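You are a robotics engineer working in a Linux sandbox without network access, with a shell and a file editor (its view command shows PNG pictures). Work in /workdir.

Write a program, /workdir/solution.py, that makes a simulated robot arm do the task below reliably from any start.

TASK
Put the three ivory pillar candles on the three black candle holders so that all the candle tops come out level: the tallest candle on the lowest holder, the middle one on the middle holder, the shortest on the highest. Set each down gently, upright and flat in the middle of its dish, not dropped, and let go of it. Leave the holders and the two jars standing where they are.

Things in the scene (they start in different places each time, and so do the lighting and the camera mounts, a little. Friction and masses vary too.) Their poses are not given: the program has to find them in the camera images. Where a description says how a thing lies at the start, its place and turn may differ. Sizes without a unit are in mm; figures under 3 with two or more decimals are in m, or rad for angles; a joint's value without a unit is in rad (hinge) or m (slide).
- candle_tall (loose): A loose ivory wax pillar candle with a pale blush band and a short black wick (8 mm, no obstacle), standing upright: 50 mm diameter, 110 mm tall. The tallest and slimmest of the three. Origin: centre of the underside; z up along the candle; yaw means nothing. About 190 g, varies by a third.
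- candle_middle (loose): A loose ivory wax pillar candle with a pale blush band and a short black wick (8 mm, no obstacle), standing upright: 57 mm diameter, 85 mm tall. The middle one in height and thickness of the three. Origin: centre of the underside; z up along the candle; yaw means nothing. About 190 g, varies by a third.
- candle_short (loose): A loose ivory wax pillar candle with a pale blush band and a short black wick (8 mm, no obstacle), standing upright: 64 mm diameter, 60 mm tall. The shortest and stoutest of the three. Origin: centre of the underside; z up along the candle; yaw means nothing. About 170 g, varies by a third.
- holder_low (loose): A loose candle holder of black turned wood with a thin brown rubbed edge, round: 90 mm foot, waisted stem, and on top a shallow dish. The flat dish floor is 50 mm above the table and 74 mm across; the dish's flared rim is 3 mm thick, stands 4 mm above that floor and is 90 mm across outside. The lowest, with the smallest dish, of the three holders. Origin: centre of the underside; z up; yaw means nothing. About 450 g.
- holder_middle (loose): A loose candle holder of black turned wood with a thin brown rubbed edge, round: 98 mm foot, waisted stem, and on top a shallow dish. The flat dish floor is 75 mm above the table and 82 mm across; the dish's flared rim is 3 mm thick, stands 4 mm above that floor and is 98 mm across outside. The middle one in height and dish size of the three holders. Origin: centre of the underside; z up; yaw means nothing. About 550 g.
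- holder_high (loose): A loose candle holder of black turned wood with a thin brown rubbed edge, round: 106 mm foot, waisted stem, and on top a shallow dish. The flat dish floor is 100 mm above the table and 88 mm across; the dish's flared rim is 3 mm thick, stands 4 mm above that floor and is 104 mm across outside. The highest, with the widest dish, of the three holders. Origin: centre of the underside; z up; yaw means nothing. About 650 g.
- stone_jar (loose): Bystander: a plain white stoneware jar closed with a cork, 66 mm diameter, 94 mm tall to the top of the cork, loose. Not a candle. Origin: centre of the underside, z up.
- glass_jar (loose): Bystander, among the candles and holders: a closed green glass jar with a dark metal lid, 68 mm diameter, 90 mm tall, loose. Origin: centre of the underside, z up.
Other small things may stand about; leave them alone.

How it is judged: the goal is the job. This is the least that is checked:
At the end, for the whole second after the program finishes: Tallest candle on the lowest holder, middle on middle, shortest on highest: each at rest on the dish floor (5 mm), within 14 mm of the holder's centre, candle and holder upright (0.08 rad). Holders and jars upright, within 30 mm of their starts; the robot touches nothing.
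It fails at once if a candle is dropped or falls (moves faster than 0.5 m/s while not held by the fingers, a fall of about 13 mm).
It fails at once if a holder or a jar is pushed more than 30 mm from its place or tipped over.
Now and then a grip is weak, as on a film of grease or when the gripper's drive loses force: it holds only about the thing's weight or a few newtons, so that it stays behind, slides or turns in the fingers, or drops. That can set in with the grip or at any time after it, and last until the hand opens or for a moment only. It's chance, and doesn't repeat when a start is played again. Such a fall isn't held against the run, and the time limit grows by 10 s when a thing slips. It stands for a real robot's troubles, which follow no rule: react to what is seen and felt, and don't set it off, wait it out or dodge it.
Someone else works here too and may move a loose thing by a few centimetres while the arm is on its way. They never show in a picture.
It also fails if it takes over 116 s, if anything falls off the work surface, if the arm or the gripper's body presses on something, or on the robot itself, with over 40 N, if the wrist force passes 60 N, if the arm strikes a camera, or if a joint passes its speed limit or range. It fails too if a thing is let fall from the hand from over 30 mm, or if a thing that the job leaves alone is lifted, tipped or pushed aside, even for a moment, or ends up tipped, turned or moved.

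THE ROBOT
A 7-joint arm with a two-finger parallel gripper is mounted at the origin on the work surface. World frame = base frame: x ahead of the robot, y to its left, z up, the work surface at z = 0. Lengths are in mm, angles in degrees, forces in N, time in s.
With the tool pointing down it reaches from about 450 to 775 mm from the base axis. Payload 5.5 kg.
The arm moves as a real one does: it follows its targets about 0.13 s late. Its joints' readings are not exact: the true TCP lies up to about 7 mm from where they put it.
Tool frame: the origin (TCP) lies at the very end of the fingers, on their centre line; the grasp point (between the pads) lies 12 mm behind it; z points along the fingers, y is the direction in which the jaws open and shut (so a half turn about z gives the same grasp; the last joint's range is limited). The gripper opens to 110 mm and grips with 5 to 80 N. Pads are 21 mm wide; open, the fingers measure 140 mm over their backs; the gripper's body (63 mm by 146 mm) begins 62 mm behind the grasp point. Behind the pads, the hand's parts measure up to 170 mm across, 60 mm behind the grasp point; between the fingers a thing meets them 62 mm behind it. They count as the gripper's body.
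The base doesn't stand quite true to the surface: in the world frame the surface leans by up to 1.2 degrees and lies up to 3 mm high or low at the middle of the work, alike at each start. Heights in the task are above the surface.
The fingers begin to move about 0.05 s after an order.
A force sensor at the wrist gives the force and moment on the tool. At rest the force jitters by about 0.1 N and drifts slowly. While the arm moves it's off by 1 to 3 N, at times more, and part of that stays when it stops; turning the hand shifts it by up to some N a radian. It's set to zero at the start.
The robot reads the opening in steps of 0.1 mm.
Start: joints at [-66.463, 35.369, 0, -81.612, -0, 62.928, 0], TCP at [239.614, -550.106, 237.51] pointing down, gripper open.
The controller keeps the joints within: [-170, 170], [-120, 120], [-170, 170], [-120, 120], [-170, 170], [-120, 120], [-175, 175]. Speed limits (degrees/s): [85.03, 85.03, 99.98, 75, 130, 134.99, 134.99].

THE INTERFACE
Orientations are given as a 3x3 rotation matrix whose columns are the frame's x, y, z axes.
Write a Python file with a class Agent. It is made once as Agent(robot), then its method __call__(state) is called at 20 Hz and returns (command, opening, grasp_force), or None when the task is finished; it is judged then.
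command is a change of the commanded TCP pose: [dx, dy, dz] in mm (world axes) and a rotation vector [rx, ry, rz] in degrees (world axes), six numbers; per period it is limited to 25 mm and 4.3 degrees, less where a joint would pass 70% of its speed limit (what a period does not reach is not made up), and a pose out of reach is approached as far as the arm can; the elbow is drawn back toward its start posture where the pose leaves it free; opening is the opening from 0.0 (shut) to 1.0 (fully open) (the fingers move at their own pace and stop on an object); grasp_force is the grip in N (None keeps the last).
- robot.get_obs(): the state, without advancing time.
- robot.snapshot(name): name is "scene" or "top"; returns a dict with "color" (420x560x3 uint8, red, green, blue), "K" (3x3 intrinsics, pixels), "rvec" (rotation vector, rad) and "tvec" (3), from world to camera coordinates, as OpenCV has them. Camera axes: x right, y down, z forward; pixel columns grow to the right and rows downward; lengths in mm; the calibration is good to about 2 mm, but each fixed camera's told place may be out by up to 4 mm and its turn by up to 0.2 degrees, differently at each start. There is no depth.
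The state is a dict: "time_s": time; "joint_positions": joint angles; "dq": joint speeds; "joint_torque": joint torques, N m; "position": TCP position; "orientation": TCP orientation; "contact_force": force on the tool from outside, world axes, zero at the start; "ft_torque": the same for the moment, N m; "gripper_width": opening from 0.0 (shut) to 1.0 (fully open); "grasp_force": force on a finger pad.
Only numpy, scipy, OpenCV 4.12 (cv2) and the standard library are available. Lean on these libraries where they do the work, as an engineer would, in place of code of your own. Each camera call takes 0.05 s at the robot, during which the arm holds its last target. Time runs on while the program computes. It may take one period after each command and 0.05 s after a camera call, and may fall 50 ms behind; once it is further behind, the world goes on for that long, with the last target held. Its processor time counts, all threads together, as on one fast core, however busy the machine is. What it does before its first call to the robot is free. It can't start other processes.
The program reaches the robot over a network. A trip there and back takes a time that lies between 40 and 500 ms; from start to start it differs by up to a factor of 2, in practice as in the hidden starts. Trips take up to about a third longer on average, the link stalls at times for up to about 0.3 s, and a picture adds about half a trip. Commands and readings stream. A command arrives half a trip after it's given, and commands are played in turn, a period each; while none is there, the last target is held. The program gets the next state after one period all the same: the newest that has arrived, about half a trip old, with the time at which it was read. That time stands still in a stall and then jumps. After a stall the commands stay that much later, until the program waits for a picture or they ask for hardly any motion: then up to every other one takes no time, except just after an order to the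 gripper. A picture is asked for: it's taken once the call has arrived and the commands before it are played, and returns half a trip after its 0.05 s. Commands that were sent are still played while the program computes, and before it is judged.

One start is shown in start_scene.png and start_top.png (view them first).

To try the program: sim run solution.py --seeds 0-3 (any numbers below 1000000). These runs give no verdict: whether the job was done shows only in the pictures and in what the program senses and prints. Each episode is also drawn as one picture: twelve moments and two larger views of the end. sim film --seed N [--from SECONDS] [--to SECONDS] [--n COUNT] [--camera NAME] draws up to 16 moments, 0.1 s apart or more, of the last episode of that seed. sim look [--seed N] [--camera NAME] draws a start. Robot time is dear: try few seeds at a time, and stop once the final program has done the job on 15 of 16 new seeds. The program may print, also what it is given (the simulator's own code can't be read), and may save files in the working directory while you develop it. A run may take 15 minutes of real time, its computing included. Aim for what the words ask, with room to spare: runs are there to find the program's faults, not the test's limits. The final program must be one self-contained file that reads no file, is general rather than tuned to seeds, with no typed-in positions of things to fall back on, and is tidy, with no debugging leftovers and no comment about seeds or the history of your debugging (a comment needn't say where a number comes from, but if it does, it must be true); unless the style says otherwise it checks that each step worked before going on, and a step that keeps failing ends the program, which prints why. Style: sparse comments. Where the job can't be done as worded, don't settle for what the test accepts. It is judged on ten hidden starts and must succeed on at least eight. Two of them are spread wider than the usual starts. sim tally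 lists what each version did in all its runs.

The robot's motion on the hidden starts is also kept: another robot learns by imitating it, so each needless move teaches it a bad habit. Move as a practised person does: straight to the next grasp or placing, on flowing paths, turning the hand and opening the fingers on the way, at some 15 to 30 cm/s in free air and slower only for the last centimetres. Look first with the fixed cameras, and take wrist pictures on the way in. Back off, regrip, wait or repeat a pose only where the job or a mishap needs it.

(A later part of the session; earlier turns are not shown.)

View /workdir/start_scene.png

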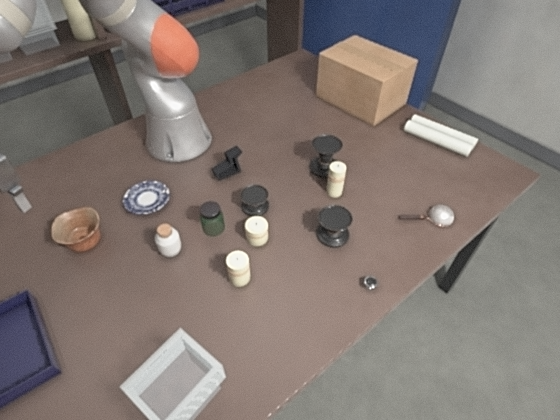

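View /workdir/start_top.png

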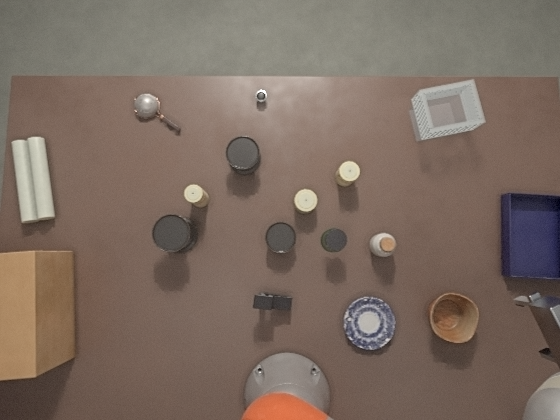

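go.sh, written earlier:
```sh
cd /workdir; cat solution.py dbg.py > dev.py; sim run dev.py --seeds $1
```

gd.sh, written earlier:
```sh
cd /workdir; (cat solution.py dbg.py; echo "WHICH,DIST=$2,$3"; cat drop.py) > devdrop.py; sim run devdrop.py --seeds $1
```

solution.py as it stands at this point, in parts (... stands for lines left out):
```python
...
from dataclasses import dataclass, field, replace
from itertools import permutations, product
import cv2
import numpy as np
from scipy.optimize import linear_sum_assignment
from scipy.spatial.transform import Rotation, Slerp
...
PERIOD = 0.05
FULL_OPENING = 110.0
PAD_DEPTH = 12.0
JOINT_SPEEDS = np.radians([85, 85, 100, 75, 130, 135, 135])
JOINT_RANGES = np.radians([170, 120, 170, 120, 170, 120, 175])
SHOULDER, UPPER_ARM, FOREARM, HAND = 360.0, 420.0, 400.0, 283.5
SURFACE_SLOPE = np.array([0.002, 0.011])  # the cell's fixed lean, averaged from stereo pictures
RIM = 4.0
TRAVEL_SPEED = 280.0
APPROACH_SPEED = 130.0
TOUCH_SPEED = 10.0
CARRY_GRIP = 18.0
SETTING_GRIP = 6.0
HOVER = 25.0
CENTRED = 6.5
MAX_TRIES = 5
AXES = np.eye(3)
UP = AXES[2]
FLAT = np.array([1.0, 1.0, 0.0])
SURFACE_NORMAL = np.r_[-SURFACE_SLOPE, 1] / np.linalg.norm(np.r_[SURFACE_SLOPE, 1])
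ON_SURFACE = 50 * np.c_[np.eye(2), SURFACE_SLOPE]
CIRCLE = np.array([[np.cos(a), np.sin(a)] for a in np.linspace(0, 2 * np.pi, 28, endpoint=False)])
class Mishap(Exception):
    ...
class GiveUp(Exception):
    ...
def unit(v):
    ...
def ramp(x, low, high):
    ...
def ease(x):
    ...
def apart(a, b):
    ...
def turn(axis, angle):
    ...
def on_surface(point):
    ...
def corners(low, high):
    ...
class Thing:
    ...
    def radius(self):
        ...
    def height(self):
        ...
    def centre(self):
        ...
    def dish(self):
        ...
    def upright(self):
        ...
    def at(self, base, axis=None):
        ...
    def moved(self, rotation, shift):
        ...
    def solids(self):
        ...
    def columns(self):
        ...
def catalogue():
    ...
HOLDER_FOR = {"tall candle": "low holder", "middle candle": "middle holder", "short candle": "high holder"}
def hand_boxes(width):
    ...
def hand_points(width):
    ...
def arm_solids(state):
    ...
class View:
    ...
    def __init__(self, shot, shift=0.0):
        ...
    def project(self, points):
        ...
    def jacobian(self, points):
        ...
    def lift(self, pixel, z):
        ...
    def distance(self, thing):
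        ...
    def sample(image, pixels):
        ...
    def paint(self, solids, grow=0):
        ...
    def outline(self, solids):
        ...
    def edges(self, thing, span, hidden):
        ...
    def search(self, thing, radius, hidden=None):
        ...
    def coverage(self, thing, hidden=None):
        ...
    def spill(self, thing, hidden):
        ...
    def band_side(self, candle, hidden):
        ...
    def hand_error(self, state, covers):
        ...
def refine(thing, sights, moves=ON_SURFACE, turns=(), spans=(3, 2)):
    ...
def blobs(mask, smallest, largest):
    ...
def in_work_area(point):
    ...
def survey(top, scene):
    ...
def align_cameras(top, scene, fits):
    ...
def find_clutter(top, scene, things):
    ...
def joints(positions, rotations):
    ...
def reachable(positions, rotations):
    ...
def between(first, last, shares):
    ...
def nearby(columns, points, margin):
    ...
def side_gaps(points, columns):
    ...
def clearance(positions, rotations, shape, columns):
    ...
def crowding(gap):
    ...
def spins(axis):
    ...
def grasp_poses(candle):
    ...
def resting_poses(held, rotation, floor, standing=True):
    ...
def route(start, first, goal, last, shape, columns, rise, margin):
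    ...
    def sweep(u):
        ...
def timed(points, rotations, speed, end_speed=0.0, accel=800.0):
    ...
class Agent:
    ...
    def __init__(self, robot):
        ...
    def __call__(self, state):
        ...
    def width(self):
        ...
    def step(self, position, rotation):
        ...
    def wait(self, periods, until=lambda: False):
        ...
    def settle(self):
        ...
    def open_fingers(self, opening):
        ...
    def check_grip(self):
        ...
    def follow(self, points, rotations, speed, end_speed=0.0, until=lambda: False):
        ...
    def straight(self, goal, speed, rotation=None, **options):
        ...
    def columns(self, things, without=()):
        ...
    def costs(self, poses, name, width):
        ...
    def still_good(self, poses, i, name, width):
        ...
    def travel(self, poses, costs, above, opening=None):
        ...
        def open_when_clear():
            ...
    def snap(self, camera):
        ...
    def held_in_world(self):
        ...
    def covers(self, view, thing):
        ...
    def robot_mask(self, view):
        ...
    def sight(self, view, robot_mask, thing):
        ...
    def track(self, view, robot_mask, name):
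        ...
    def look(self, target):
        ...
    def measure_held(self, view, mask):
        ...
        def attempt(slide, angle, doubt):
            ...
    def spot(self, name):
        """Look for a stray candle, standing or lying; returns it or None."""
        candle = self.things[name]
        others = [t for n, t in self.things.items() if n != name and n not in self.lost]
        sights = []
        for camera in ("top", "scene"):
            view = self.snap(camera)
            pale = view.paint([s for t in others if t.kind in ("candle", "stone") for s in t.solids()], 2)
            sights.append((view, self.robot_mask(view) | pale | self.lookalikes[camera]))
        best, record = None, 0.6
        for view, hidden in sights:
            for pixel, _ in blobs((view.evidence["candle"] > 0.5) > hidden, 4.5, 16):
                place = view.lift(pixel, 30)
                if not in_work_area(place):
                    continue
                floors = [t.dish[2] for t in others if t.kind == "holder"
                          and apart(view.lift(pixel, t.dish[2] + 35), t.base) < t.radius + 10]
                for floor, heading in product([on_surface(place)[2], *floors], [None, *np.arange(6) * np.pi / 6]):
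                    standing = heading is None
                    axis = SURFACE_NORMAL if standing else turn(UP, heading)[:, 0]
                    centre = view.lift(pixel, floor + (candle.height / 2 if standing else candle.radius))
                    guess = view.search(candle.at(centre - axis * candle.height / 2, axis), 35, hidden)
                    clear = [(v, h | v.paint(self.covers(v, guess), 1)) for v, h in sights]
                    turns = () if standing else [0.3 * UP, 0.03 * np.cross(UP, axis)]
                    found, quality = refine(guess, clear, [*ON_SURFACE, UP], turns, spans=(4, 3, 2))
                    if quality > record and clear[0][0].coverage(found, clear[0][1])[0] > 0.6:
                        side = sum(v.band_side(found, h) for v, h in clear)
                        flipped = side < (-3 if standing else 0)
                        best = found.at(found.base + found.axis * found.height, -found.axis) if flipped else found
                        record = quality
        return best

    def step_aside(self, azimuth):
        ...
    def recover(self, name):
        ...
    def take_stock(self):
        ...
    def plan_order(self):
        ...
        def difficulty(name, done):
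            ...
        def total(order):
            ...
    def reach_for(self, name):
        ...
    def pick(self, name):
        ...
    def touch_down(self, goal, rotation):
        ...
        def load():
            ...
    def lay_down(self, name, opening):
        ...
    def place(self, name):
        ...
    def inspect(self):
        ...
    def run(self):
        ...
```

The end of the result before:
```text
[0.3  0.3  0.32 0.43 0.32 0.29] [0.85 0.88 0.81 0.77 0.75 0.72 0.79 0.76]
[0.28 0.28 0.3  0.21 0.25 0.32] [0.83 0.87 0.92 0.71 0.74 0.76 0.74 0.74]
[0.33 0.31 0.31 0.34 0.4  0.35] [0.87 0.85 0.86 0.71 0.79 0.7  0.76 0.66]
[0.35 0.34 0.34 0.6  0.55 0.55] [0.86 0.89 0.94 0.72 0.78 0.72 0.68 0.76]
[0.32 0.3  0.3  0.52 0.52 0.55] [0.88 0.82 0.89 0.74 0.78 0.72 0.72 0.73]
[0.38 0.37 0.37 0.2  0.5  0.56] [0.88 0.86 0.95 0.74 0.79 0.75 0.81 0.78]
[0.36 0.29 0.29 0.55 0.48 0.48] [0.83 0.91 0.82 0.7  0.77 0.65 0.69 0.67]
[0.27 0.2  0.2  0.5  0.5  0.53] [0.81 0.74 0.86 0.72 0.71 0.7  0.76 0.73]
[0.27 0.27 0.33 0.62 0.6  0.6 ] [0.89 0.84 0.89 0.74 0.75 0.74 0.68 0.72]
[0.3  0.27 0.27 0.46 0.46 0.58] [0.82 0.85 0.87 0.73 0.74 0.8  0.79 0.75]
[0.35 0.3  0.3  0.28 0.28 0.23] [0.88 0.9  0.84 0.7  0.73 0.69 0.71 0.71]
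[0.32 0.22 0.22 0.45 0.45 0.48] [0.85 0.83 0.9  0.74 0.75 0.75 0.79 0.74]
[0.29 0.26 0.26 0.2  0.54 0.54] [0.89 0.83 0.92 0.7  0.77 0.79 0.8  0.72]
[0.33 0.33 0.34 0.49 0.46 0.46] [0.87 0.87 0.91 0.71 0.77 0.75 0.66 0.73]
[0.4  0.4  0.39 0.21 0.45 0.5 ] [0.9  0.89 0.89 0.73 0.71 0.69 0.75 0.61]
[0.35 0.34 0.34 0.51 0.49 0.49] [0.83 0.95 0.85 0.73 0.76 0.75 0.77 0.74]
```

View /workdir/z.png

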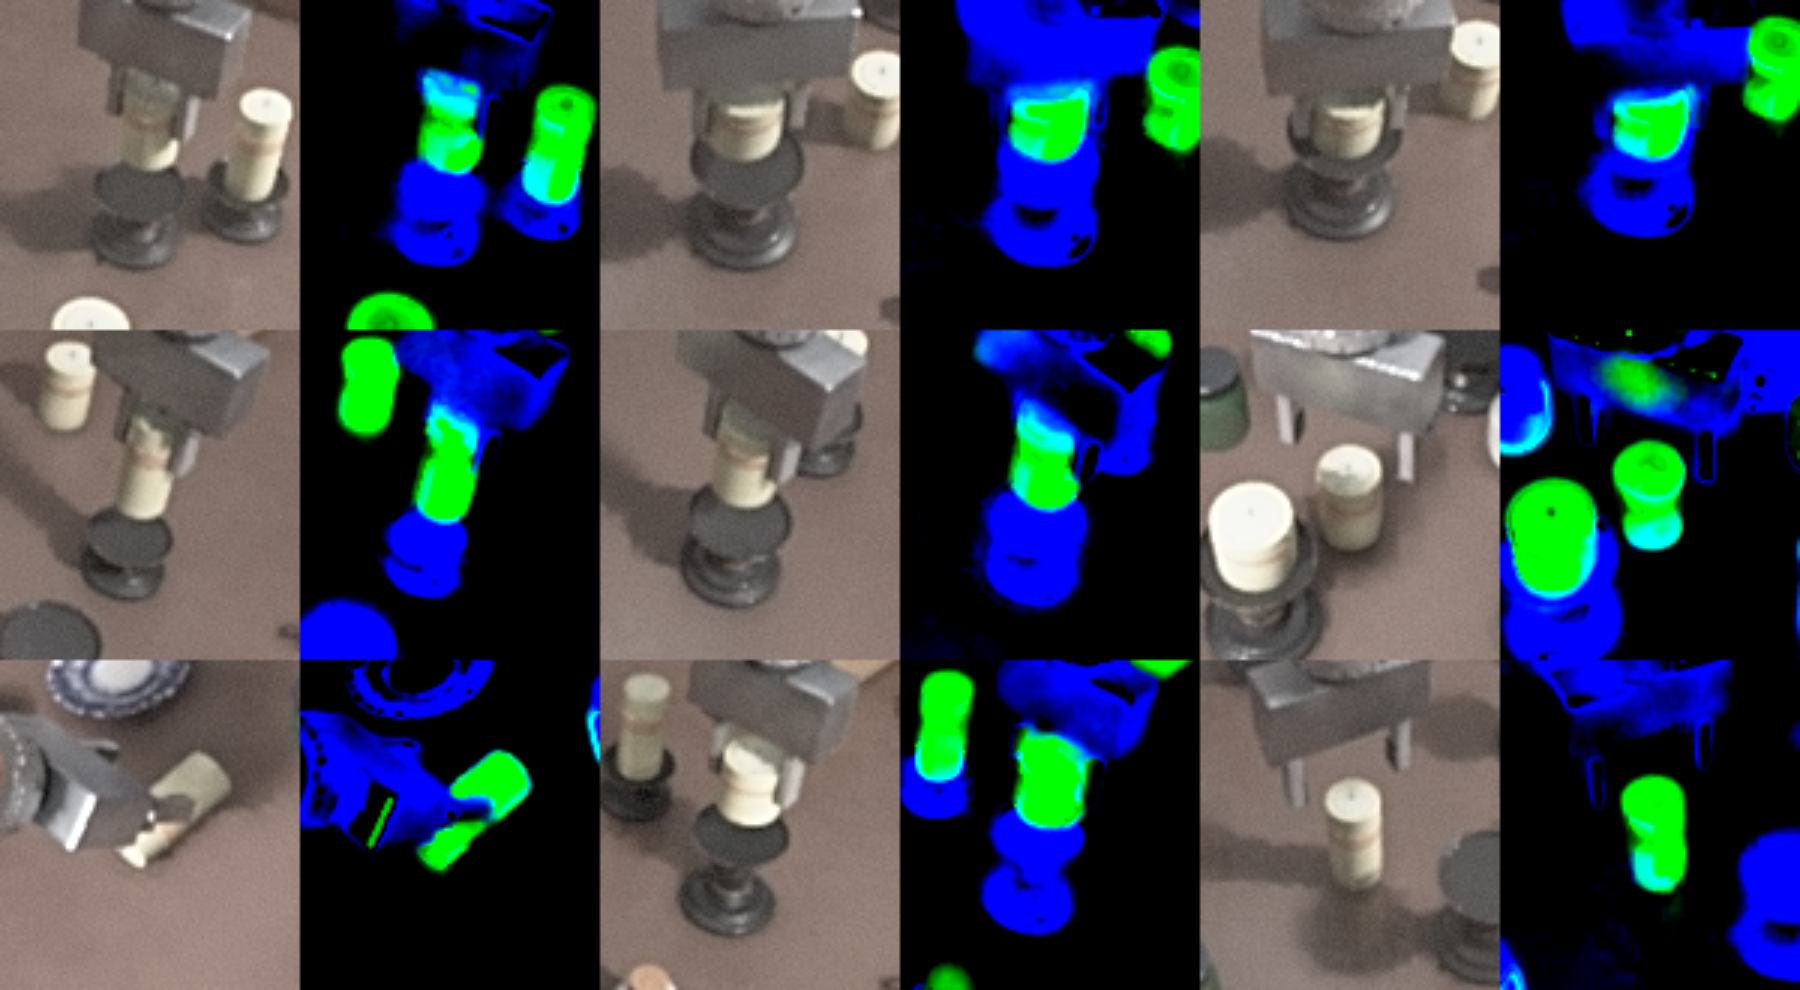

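```bash
cd /workdir; python3 - <<'E'
s=open('solution.py').read()
a='''pale = view.paint([s for t in others if t.kind in ("candle", "stone") for s in t.solids()], 2)'''
assert a in s
s=s.replace(a,'''pale = view.paint([s for t in others if t.kind != "holder" for s in t.solids()], 2)''')
open('solution.py','w').write(s)
E
F='grep -v -e "held q" -e drawn'; sh go.sh 30-33 | grep -v -e drawn; sh gd.sh 22 1 100| grep -v -e "held q" -e drawn; sh gd.sh 21 2 100| grep -v -e "held q" -e drawn
```

```bash
cd /workdir; sed -n '/^class Agent/,$p' solution.py; awk 'length>120' solution.py
```

```text
seed 30: ran (22.12 s, 0.38 s of it while the program computed)
  peaks (forces smoothed over 0.04 s; joint_speed as a share of its limit): {'wrist_N': 14.36, 'joint_speed': 0.6}
  printed:
    2.19 look middle candle seen q 0.85 herr [-5.3 -2.9  1.8] lag [-0.2  0.1  1.2]
    3.36 picked middle candle 56.5 [ 423.  -391.4   34.3] slant 1 gap 60
    6.14 look middle holder seen q 0.79 herr [-1.5 -3.1 -0.5] lag [-0.3 -0.2  0.9]
    6.14    held q 0.95 n 1 [ 0.4  0.4 -2. ] [-0.  0.] 
    7.48    touch dz -2.7 peak 16.7 now 16.2 took 1.35
    7.83 PLACED middle candle q 0.92 off [ 1.4 -1.8]
    9.31 look tall candle seen q 0.92 herr [-1.4 -2.9 -0.4] lag [-0.3  0.1  1. ]
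    10.41 picked tall candle 49.2 [681.5   0.9  64.7] slant 1 gap 60
    12.14 look low holder seen q 0.76 herr [-3.2 -1.7  0.8] lag [0.  0.1 1. ]
    12.14    held q 0.96 n 1 [0.2 0.3 0.3] [ 0. -0.] 
    13.23    touch dz 0.2 peak 15.1 now 14.9 took 1.10
    13.52 PLACED tall candle q 0.98 off [ 0.7 -1.2]
    15.57 look short candle seen q 0.99 herr [ 0.1 -1.3 -0.5] lag [-0.1 -0.2  1.1]
    16.57 picked short candle 63.5 [400.2 175.2  27.3] slant 1 gap 45
    18.54 look high holder seen q 0.70 herr [ 1.3 -1.1 -0.8] lag [-0.1 -0.1  0.7]
    18.54    held q 0.92 n 1 [-1.1 -0.7  8. ] [ 0. -0.] 
    19.64    touch dz -1.1 peak 14.4 now 13.8 took 1.10
    19.92 PLACED short candle q 0.98 off [ 1.4 -3.9]
    All three candles stand on their holders.
    log 19
seed 31: ran (22.93 s, 0.38 s of it while the program computed)
  peaks (forces smoothed over 0.04 s; joint_speed as a share of its limit): {'wrist_N': 13.89, 'joint_speed': 0.56}; upsets: ['candle_tall was moved 18 mm at 5.8 s']
  printed:
    2.29 look middle candle seen q 0.92 herr [-1.7 -4.4  0.4] lag [-0.1  0.1  1. ]
    3.46 picked middle candle 56.3 [ 392.6 -343.8   36.2] slant 1 gap 60
    5.97    track tall candle seen 17.8
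    5.97 look middle holder seen q 0.79 herr [ 0.7 -0.5 -0.4] lag [-0.2 -0.1  0.7]
    5.97    held q 0.84 n 1 [ 0.  -0.1 -0.4] [ 0. -0.] 
    7.36    touch dz -2.7 peak 16.1 now 15.5 took 1.40
    7.72 PLACED middle candle q 0.88 off [ 1.5 -1.7]
    9.54 look tall candle seen q 0.94 herr [ 2.  -0.5 -0.8] lag [-0.2 -0.1  1. ]
    10.70 picked tall candle 49.5 [524.5 248.5  67.5] slant 1 gap 46
    12.26 look low holder seen q 0.71 herr [ 3.  -1.6 -1.4] lag [-0.1 -0.  -0. ]
    12.26    held q 0.77 n 6 [ 0.1 -0.3 -0.3] [-0.  0.] 
    13.46    touch dz -0.8 peak 15.4 now 15.4 took 1.30
    14.00 PLACED tall candle q 0.90 off [ 0.5 -0.8]
    16.41    track glass jar seen 10.0
    16.41 look short candle seen q 0.79 herr [-0.8 -2.6 -0.2] lag [-0.1  0.1  0.9]
    17.41 picked short candle 63.6 [ 512.7 -124.4   23.9] slant 1 gap 34
    18.97 look high holder seen q 0.73 herr [-0.1 -3.9 -0.8] lag [-0.3  0.   0.6]
    18.97    held q 0.99 n 1 [ 0.3 -0.1 -0.4] [ 0. -0.] 
    20.21    touch dz -1.9 peak 14.7 now 15.0 took 1.25
    20.59 PLACED short candle q 0.96 off [ 2.2 -0.7]
    All three candles stand on their holders.
    log 17
seed 32: ran (25.54 s, 0.19 s of it while the program computed)
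  peaks (forces smoothed over 0.04 s; joint_speed as a share of its limit): {'wrist_N': 14.46, 'joint_speed': 0.59}
  printed:
    3.01 look middle candle seen q 0.86 herr [-3.6 -0.5  1.1] lag [-0.2 -0.1  0.9]
    4.11 picked middle candle 56.3 [ 512.5 -108.9   38.3] slant 1 gap 36
    5.61 look middle holder seen q 0.83 herr [-4.2 -0.6  1.2] lag [-0.3  0.2  0.7]
    5.61    held q 0.86 n 1 [ 0.2 -0.3 -2. ] [ 0. -0.] 
    6.71    touch dz 0.4 peak 15.7 now 15.6 took 1.10
    7.25 PLACED middle candle q 0.93 off [ 0.7 -1.1]
    9.90 look tall candle seen q 0.87 herr [-0.7  1.9  1. ] lag [-0.1 -0.2  0.9]
    11.20 picked tall candle 49.5 [475.5 257.   65.7] slant 1 gap 60
    13.09 look low holder seen q 0.73 herr [-3.1  1.4  1.5] lag [-0.2  0.1  0.7]
    13.09    held q 0.78 n 6 [ 0.2  0.2 -0.7] [-0.  0.] 
    15.04    touch dz -7.0 peak 7.3 now 2.1 took 1.95
    15.38 PLACED tall candle q 0.97 off [ 2.3 -2.2]
    17.27 look short candle seen q 0.84 herr [-1.3 -0.1  0.3] lag [-0.2 -0.1  1.2]
    18.28 picked short candle 63.1 [600.5 194.8  27.1] slant 1 gap 32
    21.98 look high holder seen q 0.78 herr [-6.9 -1.1  3.1] lag [-0.1  0.2  1. ]
    21.98    held q 0.94 n 1 [-0.   0.2  1.2] [ 0. -0.] 
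    22.93    touch dz 1.3 peak 16.2 now 15.9 took 0.95
    23.27 PLACED short candle q 1.00 off [-0.5 -0.2]
    All three candles stand on their holders.
    log 20
seed 33: ran (27.1 s, 0.38 s of it while the program computed)
  peaks (forces smoothed over 0.04 s; joint_speed as a share of its limit): {'wrist_N': 25.78, 'joint_speed': 0.58}; upsets: ['candle_tall was moved 18 mm at 17.2 s']
  printed:
    3.46 look middle candle seen q 0.80 herr [0. 0. 0.] lag [-0.1 -0.1  0.9]
    4.51 picked middle candle 55.9 [433.5  42.1  40.9] slant 1 gap 45
    6.63 look middle holder seen q 0.81 herr [-3.5 -4.   0.8] lag [-0.2  0.3  1.3]
    6.63    held q 0.85 n 1 [ 0.7  0.7 -0.6] [0. 0.] 
    7.84    touch dz 0.3 peak 15.6 now 15.3 took 1.20
    8.28 PLACED middle candle q 0.96 off [-0.4 -0.6]
    10.32 look short candle seen q 0.79 herr [ 0.2 -1.2 -0.3] lag [-0.2 -0.1  1. ]
    11.32 picked short candle 63.0 [530.6  18.4  25.7] slant 1 gap 45
    13.43 look high holder seen q 0.69 herr [-1.7 -4.9 -0.2] lag [-0.1  0.1  0.3]
    13.43    held q 0.90 n 1 [ 0.3  0.1 -1. ] [-0.  0.] 
    14.52    touch dz 0.1 peak 14.2 now 14.3 took 1.10
    14.87 PLACED short candle q 0.84 off [0.6 0.2]
    17.90    track tall candle seen 18.6
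    17.90 look tall candle seen q 0.64 herr [ 3.4  1.  -0.8] lag [-0.1 -0.2  1. ]
    18.38 look tall candle seen q 0.84 herr [1.3 1.4 0.1] lag [-0.5  0.1  0.3]
    19.48 picked tall candle 49.4 [460.9 329.1  67.4] slant 1 gap 60
    23.38 look low holder seen q 0.79 herr [-2.8 -3.4  1. ] lag [-0.2  0.2  1. ]
    23.38    held q 0.73 n 24 [ 1.4  0.4 -4.5] [0. 0.] 
    24.39    touch dz 2.6 peak 39.5 now 15.3 took 0.95
    24.73 PLACED tall candle q 0.94 off [-4.3  1.7]
    All three candles stand on their holders.
    log 18
4 run
seed 22: ran (34.81 s, 0.57 s of it while the program computed)
  peaks (forces smoothed over 0.04 s; joint_speed as a share of its limit): {'wrist_N': 13.51, 'joint_speed': 0.6}
  printed:
    3.23 look tall candle seen q 0.79 herr [-3.1 -2.9  0.4] lag [-0.2 -0.1  1.2]
    4.33 picked tall candle 49.5 [562.5 -51.5  63.1] slant 1 gap 44
    6.87 look low holder seen q 0.71 herr [-0.6 -1.8 -0.6] lag [-0.2 -0.2  0.9]
    8.18    touch dz -0.6 peak 15.5 now 15.6 took 1.30
    8.62 PLACED tall candle q 0.87 off [ 0.1 -0.1]
    10.26 look short candle seen q 0.85 herr [-3.   3.7  2.4] lag [-0.1 -0.1  0.9]
    11.31 picked short candle 63.0 [473.4 311.8  26.1] slant 1 gap 32
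    12.57 FORCED DROP [530.4 233.3 204.9]
    12.71    GRIP LOW 0.0 67.4
    Trying again: the short candle slipped out of the fingers
    13.74 spot None
    16.23 spot (array([552.7, 173.3, 109.2]), array([-0.8,  0.6, -0. ]))
    16.73 spot (array([552.7, 172.6, 109.9]), array([-0.8,  0.6, -0. ]))
    19.38 look short candle seen q 0.84 herr [-0.9  3.   1.4] lag [-0.1  0.   0.6]
    20.43 picked short candle 63.0 [534.6 183.6  99.7] slant 47 gap 12
    24.61 look high holder seen q 0.72 herr [-2.8 -3.6 -0.1] lag [-0.1  0.  -0. ]
    26.11    touch dz -4.4 peak 13.9 now 13.4 took 1.50
    26.39 PLACED short candle q 0.00 off [-0.  0.]
    28.38 look middle candle seen q 0.80 herr [-1.6 -3.1 -0.6] lag [-0.2 -0.1  1. ]
    29.48 picked middle candle 56.0 [691.  179.6  43.5] slant 1 gap 51
    31.10 look middle holder seen q 0.72 herr [ 0.1 -1.2 -0.5] lag [ 0.  -0.1  1. ]
    32.22    touch dz 0.8 peak 13.7 now 13.6 took 1.05
    32.55 PLACED middle candle q 0.87 off [0.3 0.8]
    All three candles stand on their holders.
    log 21
1 run
seed 21: ran (41.19 s, 0.57 s of it while the program computed)
  peaks (forces smoothed over 0.04 s; joint_speed as a share of its limit): {'wrist_N': 12.77, 'joint_speed': 0.46}
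  printed:
    3.26 look short candle seen q 0.89 herr [ 0.1 -1.1 -0.2] lag [-0.3 -0.   1.1]
    4.27 picked short candle 63.0 [ 664.8 -147.7   24. ] slant 1 gap 45
    5.99 look high holder seen q 0.76 herr [ 0.5  0.6 -0. ] lag [-0.1 -0.1  0.9]
    7.13    touch dz -1.3 peak 13.9 now 13.6 took 1.15
    7.51 PLACED short candle q 0.92 off [ 1.  -0.8]
    9.49 look tall candle seen q 0.83 herr [-1.3  5.1  2.4] lag [-0.1 -0.2  1.2]
    10.57 picked tall candle 49.2 [481.1 265.8  64.4] slant 1 gap 52
    12.11 look low holder seen q 0.77 herr [1.2 1.3 0. ] lag [-0.2  0.1  0.7]
    13.10    touch dz 1.3 peak 13.6 now 13.0 took 1.00
    13.38 PLACED tall candle q 0.90 off [-1.9  1.2]
    15.06 look middle candle seen q 0.90 herr [3.4 3.2 0.3] lag [-0.2 -0.2  0.9]
    16.11 picked middle candle 56.5 [595.8 297.8  43.8] slant 1 gap 60
    18.11 FORCED DROP [550.1  19.8 241.6]
    18.26    GRIP LOW 0.0 61.2
    Trying again: the middle candle slipped out of the fingers
    19.27 spot (array([401.5,  73.7,  28.9]), array([-0.7, -0.8, -0. ]))
    19.73 spot (array([330.7, 131.5,  29.1]), array([-0.6, -0.8, -0. ]))
    20.18 spot (array([331.9, 131.2,  29.1]), array([-0.6, -0.8, -0. ]))
    23.27    track middle holder seen 9.0
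    23.27 look middle candle seen q 0.91 herr [ 1.3  1.6 -0.1] lag [ 0.1 -0.2  1.3]
    24.32 picked middle candle 55.9 [299.9  86.   18.2] slant 31 gap 30
    28.82    touch dz -2.8 peak 12.9 now 12.3 took 1.40
    29.52 LAID [415.8 324.4  31.8] [-0.1 -1.  -0. ]
    31.95 look middle candle seen q 0.83 herr [ 2.1  0.9 -0.4] lag [ 0.  -0.5  0.1]
    32.99 picked middle candle 55.9 [414.4 283.5  21.9] slant 35 gap 43
    36.73 look middle holder seen q 0.78 herr [-0.8  1.6  0.5] lag [-0.1  0.1  1. ]
    38.58    touch dz -7.0 peak 3.3 now 3.0 took 1.80
    38.86 PLACED middle candle q 0.96 off [ 4.1 -1.6]
    All three candles stand on their holders.
    log 22
1 run
```

```text
class Agent:
    """Runs the job as a generator that yields one command a period."""

    def __init__(self, robot):
        self.robot = robot
        self.state = self.position = self.rotation = None
        self.velocity = np.zeros(3)
        self.opening, self.grip = FULL_OPENING, CARRY_GRIP
        self.hand_error = np.zeros(3)
        self.shifts = {"top": 0.0, "scene": 0.0}
        self.things, self.seated, self.lost = {}, set(), set()
        self.clutter, self.overview, self.lookalikes = None, {}, {}
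        self.held = None  # the candle in the fingers, in the tool frame
        self.pickup = None  # where it was taken, until it has been lifted clear
        self.job = self.run()

    def __call__(self, state):
        self.state = state
        try:
            return next(self.job, None)
        except GiveUp as reason:
            print(f"Stopped: {reason}")
            return None

    # Moving

    @property
    def width(self):
        return self.state["gripper_width"] * FULL_OPENING

    def step(self, position, rotation):
        self.velocity = position - self.position
        command = np.r_[self.velocity, Rotation.from_matrix(rotation @ self.rotation.T).as_rotvec(degrees=True)]
        self.position, self.rotation = position, rotation
        return command, min(self.opening / FULL_OPENING, 1.0), self.grip

    def wait(self, periods, until=lambda: False):
        for _ in range(periods):
            if until():
                return
            yield self.step(self.position, self.rotation)

    def settle(self):
        yield from self.wait(6)
        yield from self.wait(20, lambda: np.abs(self.state["dq"]).max() < 0.5)
        self.position, self.rotation = self.state["position"].copy(), self.state["orientation"].copy()

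    def open_fingers(self, opening):
        self.opening, self.held = opening, None
        yield from self.wait(30, lambda: self.width > opening - 18)
        if self.width < opening - 18:
            raise GiveUp("the fingers do not open")

    def check_grip(self):
        """Stop if the candle is gone; put it back if the grip fades while it has barely been lifted."""
        if self.held is None:
            return
        name, diameter = self.held.name, 2 * self.held.radius
        if self.width < diameter - 8:
            self.held, self.opening = None, diameter + 36
            self.lost.add(name)
            height, drift = self.state["position"][2], self.velocity
            for share in (0.8, 0.6, 0.4, 0.2):
                ahead = self.position + share * drift
                ahead[2] = max(ahead[2], min(height, self.position[2] + 12))
                yield self.step(ahead, self.rotation)
            raise Mishap(f"the {name} slipped out of the fingers")
        if self.pickup is not None and np.linalg.norm(self.position - self.pickup) > 28:
            self.pickup = None
        if self.pickup is not None and self.state["grasp_force"] < 0.6 * CARRY_GRIP:
            back, self.pickup, self.grip = self.pickup, None, SETTING_GRIP
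            yield from self.straight(back, APPROACH_SPEED)
            yield from self.wait(3)
            yield from self.open_fingers(diameter + 26)
            raise Mishap(f"the grip on the {name} went weak")

    def follow(self, points, rotations, speed, end_speed=0.0, until=lambda: False):
        """Run along a path; returns whether the condition cut it short."""
        for position, rotation in timed(points, rotations, speed, end_speed):
            yield from self.check_grip()
            if until():
                return True
            yield self.step(position, rotation)
        return False

    def straight(self, goal, speed, rotation=None, **options):
        """Move mostly up or down, making any sideways correction in the first third."""
        u = np.linspace(0, 1, 40)
        early = ease(ramp(u, 0, 0.35))
        points = self.position + np.c_[early, early, u] * (goal - self.position)
        rotations = between(self.rotation, self.rotation if rotation is None else rotation, early)
        return (yield from self.follow(points, rotations, speed, **options))

    def columns(self, things, without=()):
        return np.vstack([self.clutter] + [t.columns() for name, t in things.items() if name not in without])

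    def costs(self, poses, name, width):
        """Low for poses clear of the neighbours, with little turning and the fingers in view; infinite if unusable."""
        positions, rotations, drawbacks = poses
        gaps = clearance(positions, rotations, hand_points(width), self.columns(self.things, [name, *self.lost]))
        turning = Rotation.from_matrix(rotations @ self.rotation.T).magnitude()
        end_on = np.abs(rotations[:, :, 1] @ unit((self.overview["scene"].eye - positions[0]) * FLAT))
        cost = drawbacks + crowding(gaps) + 0.6 * turning + 0.6 * end_on ** 4
        return np.where(reachable(positions, rotations) & (gaps > 0), cost, np.inf)

    def still_good(self, poses, i, name, width):
        costs = self.costs(poses, name, width)
        return costs[i] < costs.min() + 2

    def travel(self, poses, costs, above, opening=None):
        """Arch over to a point above the best of the poses that can be reached; returns its index."""
        shape, columns = hand_points(max(self.width, opening or 0)), self.columns(self.things, self.lost)
        tips = self.position + self.hand_error
        if self.held is None:
            under = columns[side_gaps(tips, columns) < 0, 3]
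            rise, margin = max(under.max(initial=0) + 5 - tips[2], 0), 25
        else:
            shape = np.vstack([shape, self.held.solids()[0][::3]])
            columns = self.columns(self.things, [self.held.name, *self.lost])
            rise, margin = (0 if self.pickup is None else 40), 40
        above = np.broadcast_to(above, len(costs))
        for i in np.argsort(costs)[:np.isfinite(costs).sum()]:
            goal = poses[0][i] + above[i] * UP
            points, rotations = route(tips, self.rotation, goal, poses[1][i], shape, columns, rise, margin)
            points -= self.hand_error
            if reachable(points[5:], rotations[5:]).all():
                break
        else:
            raise GiveUp("no clear, reachable pose for the hand")

        def open_when_clear():
            if opening and self.position[2] >= points[0, 2] + rise - 1:
                self.opening = opening

        yield from self.follow(points, rotations, TRAVEL_SPEED, until=open_when_clear)
        yield from self.wait(1)
        return i

    # Looking

    def snap(self, camera):
        shot = self.robot.snapshot(camera)
        self.state = self.robot.get_obs()
        return View(shot, self.shifts[camera])

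    def held_in_world(self):
        return self.held.moved(self.state["orientation"], self.state["position"] + self.hand_error)

    def covers(self, view, thing):
        """The other things that hide a thing or could be mistaken for it."""
        others = [t for name, t in self.things.items() if name not in self.lost]
        if self.held is not None:
            others = [t for t in others if t.name != self.held.name] + [self.held_in_world()]
        return [solid for t in others if t.name != thing.name and apart(t.base, thing.base) < 400
                and (t.kind == thing.kind or view.distance(t) < view.distance(thing)) for solid in t.solids()]

    def robot_mask(self, view):
        place, rotation = self.state["position"] + self.hand_error, self.state["orientation"]
        hand = [place + corners(*box) @ rotation.T for box in hand_boxes(self.width)]
        return view.paint(arm_solids(self.state) + hand, 2)

    def sight(self, view, robot_mask, thing):
        return view, robot_mask | view.paint(self.covers(view, thing), 2)

    def track(self, view, robot_mask, name):
        """Update where a thing stands; returns "seen", "hidden" or "missing"."""
        thing = self.things[name]
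        sight = self.sight(view, robot_mask, thing)
        turns = () if thing.upright else 0.3 * UP
        share, colour = view.coverage(thing, sight[1])
        if share < 0.2:
            return "hidden"
        found, quality = refine(view.search(thing, 65, sight[1]), [sight], turns=turns)
        if apart(found.base, thing.base) > 6:
            stayed, as_before = refine(thing, [sight], turns=turns)
            if as_before > quality - 0.05:
                found, quality = stayed, as_before
        if quality > 0.55 and view.coverage(found, sight[1])[0] > 0.25:
            self.things[name] = found
            return "seen"
        return "missing" if colour < 0.3 and share > 0.4 else "hidden"

    def look(self, target):
        """Measure the hand and everything near it; returns the scene view, its robot mask and the target's status."""
        view = self.snap("scene")
        if np.linalg.norm((self.state["position"] - self.position) / [2, 2, 5]) > 1:
            yield from self.settle()
            view = self.snap("scene")
        tips = Thing("", "", [[(0, 0)]], self.state["position"])
        error = view.hand_error(self.state, [s for t in self.things.values() for s in t.solids()
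                                             if view.distance(t) < view.distance(tips) - 60])
        if error is not None:
            self.hand_error = error
        mask = self.robot_mask(view)
        busy = self.lost | {target, self.held and self.held.name}
        for name in sorted(self.things, key=lambda n: view.distance(self.things[n])):
            if name not in busy:
                self.track(view, mask, name)
        status = self.track(view, mask, target)
        if status != "seen":
            top = self.snap("top")
            if self.track(top, self.robot_mask(top), target) == "seen":
                status = "seen"
        return view, mask, status

    def measure_held(self, view, mask):
        """Update how the candle sits in the fingers, where it may have slid or turned."""
        expected, rotation = self.held_in_world(), self.state["orientation"]
        origin = self.state["position"] + self.hand_error
        pads, jaw = origin - PAD_DEPTH * rotation[:, 2], rotation[:, 1]
        sight, moves = self.sight(view, mask, expected), [2 * rotation[:, 0], 1.5 * jaw, 5 * UP]

        def attempt(slide, angle, doubt):
            swing = turn(jaw, angle)
            guess = expected.moved(swing, pads - swing @ pads - slide * UP)
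            fit, score = refine(guess, [sight], moves, 0.2 * jaw * (angle != 0), spans=(4, 2))
            return fit, score - doubt - view.spill(fit, sight[1])

        found, quality = attempt(0, 0, 0)
        if quality < 0.8:
            fits = [(found, quality)] + [attempt(slide, 0, 0.04) for slide in (-10, 10, 20, 30, 40)]
            if max(score for _, score in fits) < 0.74:
                fits += [attempt(slide, side * angle, 0.15)
                         for slide, side, angle in product((0, 14, 28), (1, -1), (0.35, 0.8, 1.3))]
            found, quality = max(fits, key=lambda fit: fit[1])
        if quality > 0.5:
            self.held = found.moved(rotation.T, -rotation.T @ origin)

    def spot(self, name):
        """Look for a stray candle, standing or lying; returns it or None."""
        candle = self.things[name]
        others = [t for n, t in self.things.items() if n != name and n not in self.lost]
        sights = []
        for camera in ("top", "scene"):
            view = self.snap(camera)
            pale = view.paint([s for t in others if t.kind != "holder" for s in t.solids()], 2)
            sights.append((view, self.robot_mask(view) | pale | self.lookalikes[camera]))
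        best, record = None, 0.6
        for view, hidden in sights:
            for pixel, _ in blobs((view.evidence["candle"] > 0.5) > hidden, 4.5, 16):
                place = view.lift(pixel, 30)
                if not in_work_area(place):
                    continue
                floors = [t.dish[2] for t in others if t.kind == "holder"
                          and apart(view.lift(pixel, t.dish[2] + 35), t.base) < t.radius + 10]
                for floor, heading in product([on_surface(place)[2], *floors], [None, *np.arange(6) * np.pi / 6]):
                    standing = heading is None
                    axis = SURFACE_NORMAL if standing else turn(UP, heading)[:, 0]
                    centre = view.lift(pixel, floor + (candle.height / 2 if standing else candle.radius))
                    guess = view.search(candle.at(centre - axis * candle.height / 2, axis), 35, hidden)
                    clear = [(v, h | v.paint(self.covers(v, guess), 1)) for v, h in sights]
                    turns = () if standing else [0.3 * UP, 0.03 * np.cross(UP, axis)]
                    found, quality = refine(guess, clear, [*ON_SURFACE, UP], turns, spans=(4, 3, 2))
                    if quality > record and clear[0][0].coverage(found, clear[0][1])[0] > 0.6:
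                        side = sum(v.band_side(found, h) for v, h in clear)
                        flipped = side < (-3 if standing else 0)
                        best = found.at(found.base + found.axis * found.height, -found.axis) if flipped else found
                        record = quality
        return best

    def step_aside(self, azimuth):
        """Swing the arm out of the cameras' way."""
        swing = turn(UP, azimuth - np.arctan2(self.position[1], self.position[0]))
        goal = swing @ (560 * unit(self.position * FLAT)) + 250 * UP
        level = Rotation.align_vectors([-UP], [self.rotation[:, 2]])[0].as_matrix() @ self.rotation
        yield from self.travel(([goal], [swing @ level]), np.zeros(1), 0, FULL_OPENING)

    def recover(self, name):
        """Find a candle again once it has come to rest."""
        yield from self.wait(4)
        view, dish = self.snap("scene"), self.things[HOLDER_FOR[name]].dish
        mask = self.robot_mask(view)
        for guess in (self.things[name], self.things[name].at(dish, SURFACE_NORMAL)):
            sight = self.sight(view, mask, guess)
            found, quality = refine(guess, [sight], spans=(4, 2))
            if quality > 0.7 and guess.upright and view.coverage(found, sight[1])[0] > 0.6:
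                break
        else:
            azimuth = np.arctan2(self.position[1], self.position[0])
            vantages = [azimuth + 0.7, azimuth - 0.9] if azimuth < 0.4 else [azimuth - 0.8, -1.1]
            before = None
            for _ in range(12):
                found = self.spot(name)
                if found and before and np.linalg.norm(found.centre - before.centre) < 4:
                    break
                if not found:
                    if not vantages:
                        raise GiveUp(f"the {name} cannot be found within reach")
                    yield from self.step_aside(np.clip(vantages.pop(0), -1.2, 1.1))
                yield from self.wait(3)
                before = found
            else:
                raise GiveUp(f"the {name} does not come to rest")
        if found.axis[2] < -0.7:
            raise GiveUp(f"the {name} has landed upside down")
        self.things[name] = found
        self.lost.discard(name)
        if found.upright and np.linalg.norm(found.base - dish) < CENTRED:
            self.seated.add(name)

    # The job

    def take_stock(self):
        for _ in range(3):
            top, scene = self.snap("top"), self.snap("scene")
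            fits = survey(top, scene)
            missing = {*HOLDER_FOR, *HOLDER_FOR.values()} - {thing.name for thing, _ in fits}
            if not missing:
                break
        else:
            raise GiveUp(f"cannot find the {', '.join(sorted(missing))}")
        self.shifts = align_cameras(top, scene, [fit for fit in fits if fit[0].kind != "stone"])
        top.eye, scene.eye = top.eye + self.shifts["top"], scene.eye + self.shifts["scene"]
        for thing, _ in fits:
            self.things[thing.name] = refine(thing, [(top, None), (scene, None)], spans=(4, 2))[0]
        self.clutter = find_clutter(top, scene, self.things.values())
        self.overview = {"top": top, "scene": scene}
        for camera, view in self.overview.items():
            known = view.paint([solid for thing in self.things.values() for solid in thing.solids()], 4)
            self.lookalikes[camera] = ((view.evidence["candle"] > 0.25) > known).astype(np.uint8)

    def plan_order(self):
        """The order with the least travel, crowding and hiding of things from the scene camera."""
        view, known = self.overview["scene"], {}

        def difficulty(name, done):
            things = dict(self.things, **{n: self.things[n].at(self.things[HOLDER_FOR[n]].dish) for n in done})
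            holder, cost = things[HOLDER_FOR[name]], 0.0
            for candle, target in ((things[name], things[name]), (things[name].at(holder.dish), holder)):
                positions, rotations, _ = grasp_poses(candle)
                shape, columns = hand_points(2 * candle.radius + 36), self.columns(things, [name])
                cost += crowding(clearance(positions[:18], rotations[:18], shape, columns).max())
                front = [s for n, t in things.items() if n != name and view.distance(t) < view.distance(target)
                         for s in t.solids()]
                cost += 6 * (1 - view.coverage(target, view.paint(front, 2))[0]) ** 2
            return cost

        def total(order):
            cost, place = 0.0, self.position
            for i, name in enumerate(order):
                key = name, frozenset(order[:i])
                if key not in known:
                    known[key] = difficulty(*key)
                cost += known[key] + apart(place, self.things[name].base) / 300
                place = self.things[HOLDER_FOR[name]].base
            return cost

        return min(permutations(HOLDER_FOR), key=total)

    def reach_for(self, name):
        """Bring the open fingers around a candle."""
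        diameter = 2 * self.things[name].radius
        for _ in range(MAX_TRIES):
            candle = self.things[name]
            poses = grasp_poses(candle)
            opening = min(diameter + 36, diameter + 18, key=lambda w: self.costs(poses, name, w).min() - w / 6)
            above = max(column[3] for column in candle.columns()) + HOVER - poses[0][:, 2]
            i = yield from self.travel(poses, self.costs(poses, name, opening), above, opening)
            if (yield from self.look(name))[2] == "missing":
                self.lost.add(name)
                raise Mishap(f"the {name} is no longer where it was")
            poses = grasp_poses(self.things[name])
            goal, rotation = poses[0][i], poses[1][i]
            if apart(goal - self.hand_error, self.position) < 14 and self.still_good(poses, i, name, opening):
                break
        else:
            raise Mishap(f"the {name} does not keep still")

        rest = self.state["contact_force"]
        if (yield from self.straight(goal - self.hand_error, APPROACH_SPEED, rotation,
                                     until=lambda: np.linalg.norm(self.state["contact_force"] - rest) > 10)):
            yield from self.straight(self.state["position"] + 40 * UP, TRAVEL_SPEED)
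            raise Mishap(f"the hand bumped into something beside the {name}")
        yield from self.wait(2)

    def pick(self, name):
        diameter = 2 * self.things[name].radius
        if np.linalg.norm(grasp_poses(self.things[name])[0] - self.hand_error - self.position, axis=1).min() > 2:
            yield from self.reach_for(name)
        self.opening, self.grip = 0.0, CARRY_GRIP
        yield from self.wait(20, lambda: self.state["grasp_force"] > 0.7 * CARRY_GRIP)
        if abs(self.width - diameter) > 5:
            yield from self.open_fingers(diameter + 36)
            yield from self.straight(self.position + (self.things[name].height + HOVER) * UP, TRAVEL_SPEED)
            self.lost.add(name)
            raise Mishap(f"the fingers missed the {name}")
        self.held = self.things[name].moved(self.rotation.T, -self.rotation.T @ (self.position + self.hand_error))
        self.pickup = self.position

    def touch_down(self, goal, rotation):
        """Lower the candle until it is carried, with the grip eased so that it cannot be pressed hard."""
        free = self.state["contact_force"][2]

        def load():
            return self.state["contact_force"][2] - free

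        if self.position[2] > goal[2] + 12:
            yield from self.straight(goal + 8 * UP, APPROACH_SPEED, rotation, end_speed=40, until=lambda: load() > 7)
        while (gap := self.position[2] - goal[2]) > -15:
            yield from self.check_grip()
            if gap < 2.5 or load() > 5:
                self.grip = SETTING_GRIP
            # A slippery candle pushes back with little more than its weight, which counts only well past the goal.
            needed = 4.5 if gap > -7 else 1.2
            if load() > needed:
                yield from self.wait(3)
                if load() > needed:
                    return
            yield self.step(self.position - np.clip(6 * gap, TOUCH_SPEED, 35) * PERIOD * UP, self.rotation)
        self.grip = CARRY_GRIP
        yield from self.straight(self.position + 40 * UP, APPROACH_SPEED)
        raise Mishap("nothing was felt under the candle")

    def lay_down(self, name, opening):
        """Lay an awkwardly held candle in the open, turned so that it can be taken at a slant."""
        azimuth, reach = np.mgrid[-0.9:0.9:25j, 500:700:5j].reshape(2, -1)
        spots = np.c_[reach * np.cos(azimuth), reach * np.sin(azimuth), 0 * reach]
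        room = side_gaps(spots, self.columns(self.things, [name])).min(1)
        spot = on_surface(spots[np.argmax(np.minimum(room, 130) - 0.08 * apart(spots, self.position))])
        poses = resting_poses(self.held, self.rotation, spot, standing=False)
        costs = self.costs(poses, name, opening)
        for i, (position, rotation, _) in enumerate(zip(*poses)):
            slanted = [part[:6] for part in grasp_poses(self.held.moved(rotation, position))]
            costs[i] += self.costs(slanted, name, opening + 10).min()
        i = yield from self.travel(poses, costs, 2 * self.held.radius)
        yield from self.settle()
        yield from self.touch_down(poses[0][i] - self.hand_error, poses[1][i])
        self.things[name] = self.held.moved(poses[1][i], poses[0][i])
        yield from self.open_fingers(opening)
        yield from self.straight(self.position + 60 * UP, TRAVEL_SPEED)

    def place(self, name):
        target = HOLDER_FOR[name]
        opening = 2 * self.held.radius + 26
        for _ in range(MAX_TRIES):
            poses = resting_poses(self.held, self.rotation, self.things[target].dish)
            costs, slant = self.costs(poses, name, opening), np.arccos(-poses[1][0, 2, 2])
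            if slant > 1.05 or (slant > 0.5 and np.isinf(costs.min())):
                return (yield from self.lay_down(name, opening))
            # Pause with the fingertips just above where the candle's top will be, in case it has dropped there.
            top = self.things[target].dish[2] + self.held.height
            yield from self.travel(poses, costs, max(top + 6 - poses[0][0, 2], 35))
            view, mask, status = yield from self.look(target)
            yield from self.check_grip()
            if status == "missing":
                raise Mishap(f"the {target} is no longer where it was")
            self.measure_held(view, mask)
            poses = resting_poses(self.held, self.rotation, self.things[target].dish)
            goal, rotation = poses[0][0] - self.hand_error, poses[1][0]
            level = Rotation.from_matrix(rotation @ self.rotation.T).magnitude() < 0.1
            if level and apart(goal, self.position) < 14 and self.still_good(poses, 0, name, opening):
                break
        else:
            raise Mishap(f"cannot line the {name} up with the {target}")

        for _ in range(3):
            yield from self.touch_down(goal, rotation)
            view = self.snap("scene")
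            mask = self.robot_mask(view)
            self.track(view, mask, target)
            dish, candle = self.things[target].dish, self.held_in_world()
            candle = candle.at(np.r_[candle.base[:2], dish[2]])
            found, quality = refine(candle, [self.sight(view, mask, candle)], 0.1 * ON_SURFACE, spans=(4, 2))
            off = (dish - (found if quality > 0.6 else candle).base) * FLAT
            if np.linalg.norm(off) < CENTRED:
                break
            self.grip = CARRY_GRIP
            goal = self.position + off
            yield from self.straight(self.position + 7 * UP, APPROACH_SPEED)
            yield from self.straight(goal + 7 * UP, APPROACH_SPEED)
            yield from self.settle()
        else:
            raise Mishap(f"the {name} will not centre on the {target}")

        self.things[name] = candle.at(dish - off, SURFACE_NORMAL)
        yield from self.open_fingers(opening)
        self.seated.add(name)

    def inspect(self):
        """Lift the hand clear and check that every candle in sight still stands on its dish."""
        top = max(self.things[name].base[2] + self.things[name].height for name in HOLDER_FOR)
        yield from self.straight(np.r_[self.position[:2], top + 50], TRAVEL_SPEED)
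        yield from self.wait(2)
        view = self.snap("scene")
        mask = self.robot_mask(view)
        for name, target in HOLDER_FOR.items():
            status = self.track(view, mask, target), self.track(view, mask, name)
            if status[1] == "missing":
                self.lost.add(name)
                self.seated.discard(name)
            elif status == ("seen", "seen") and apart(self.things[name].base, self.things[target].dish) > 10:
                self.seated.discard(name)

    def run(self):
        self.position, self.rotation = self.state["position"].copy(), self.state["orientation"].copy()
        self.take_stock()
        order = self.plan_order()
        tries = dict.fromkeys(order, 0)
        while len(self.seated) < len(order):
            name = next(n for n in order if n not in self.seated)
            tries[name] += 1
            if tries[name] > MAX_TRIES:
                raise GiveUp(f"the {name} is not in place after {MAX_TRIES} tries")
            try:
                if name in self.lost:
                    yield from self.recover(name)
                if name not in self.seated:
                    if self.held is None:
                        yield from self.pick(name)
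                    yield from self.place(name)
                if len(self.seated) == len(order):
                    yield from self.inspect()
            except Mishap as mishap:
                print(f"Trying again: {mishap}")
        print("All three candles stand on their holders.")
    things += [Thing(name, "holder", [[(dish / 2 - 2, z) for z in (h + 1, h + RIM)], [(foot / 2 - 2, z) for z in (0, 7)]])
```

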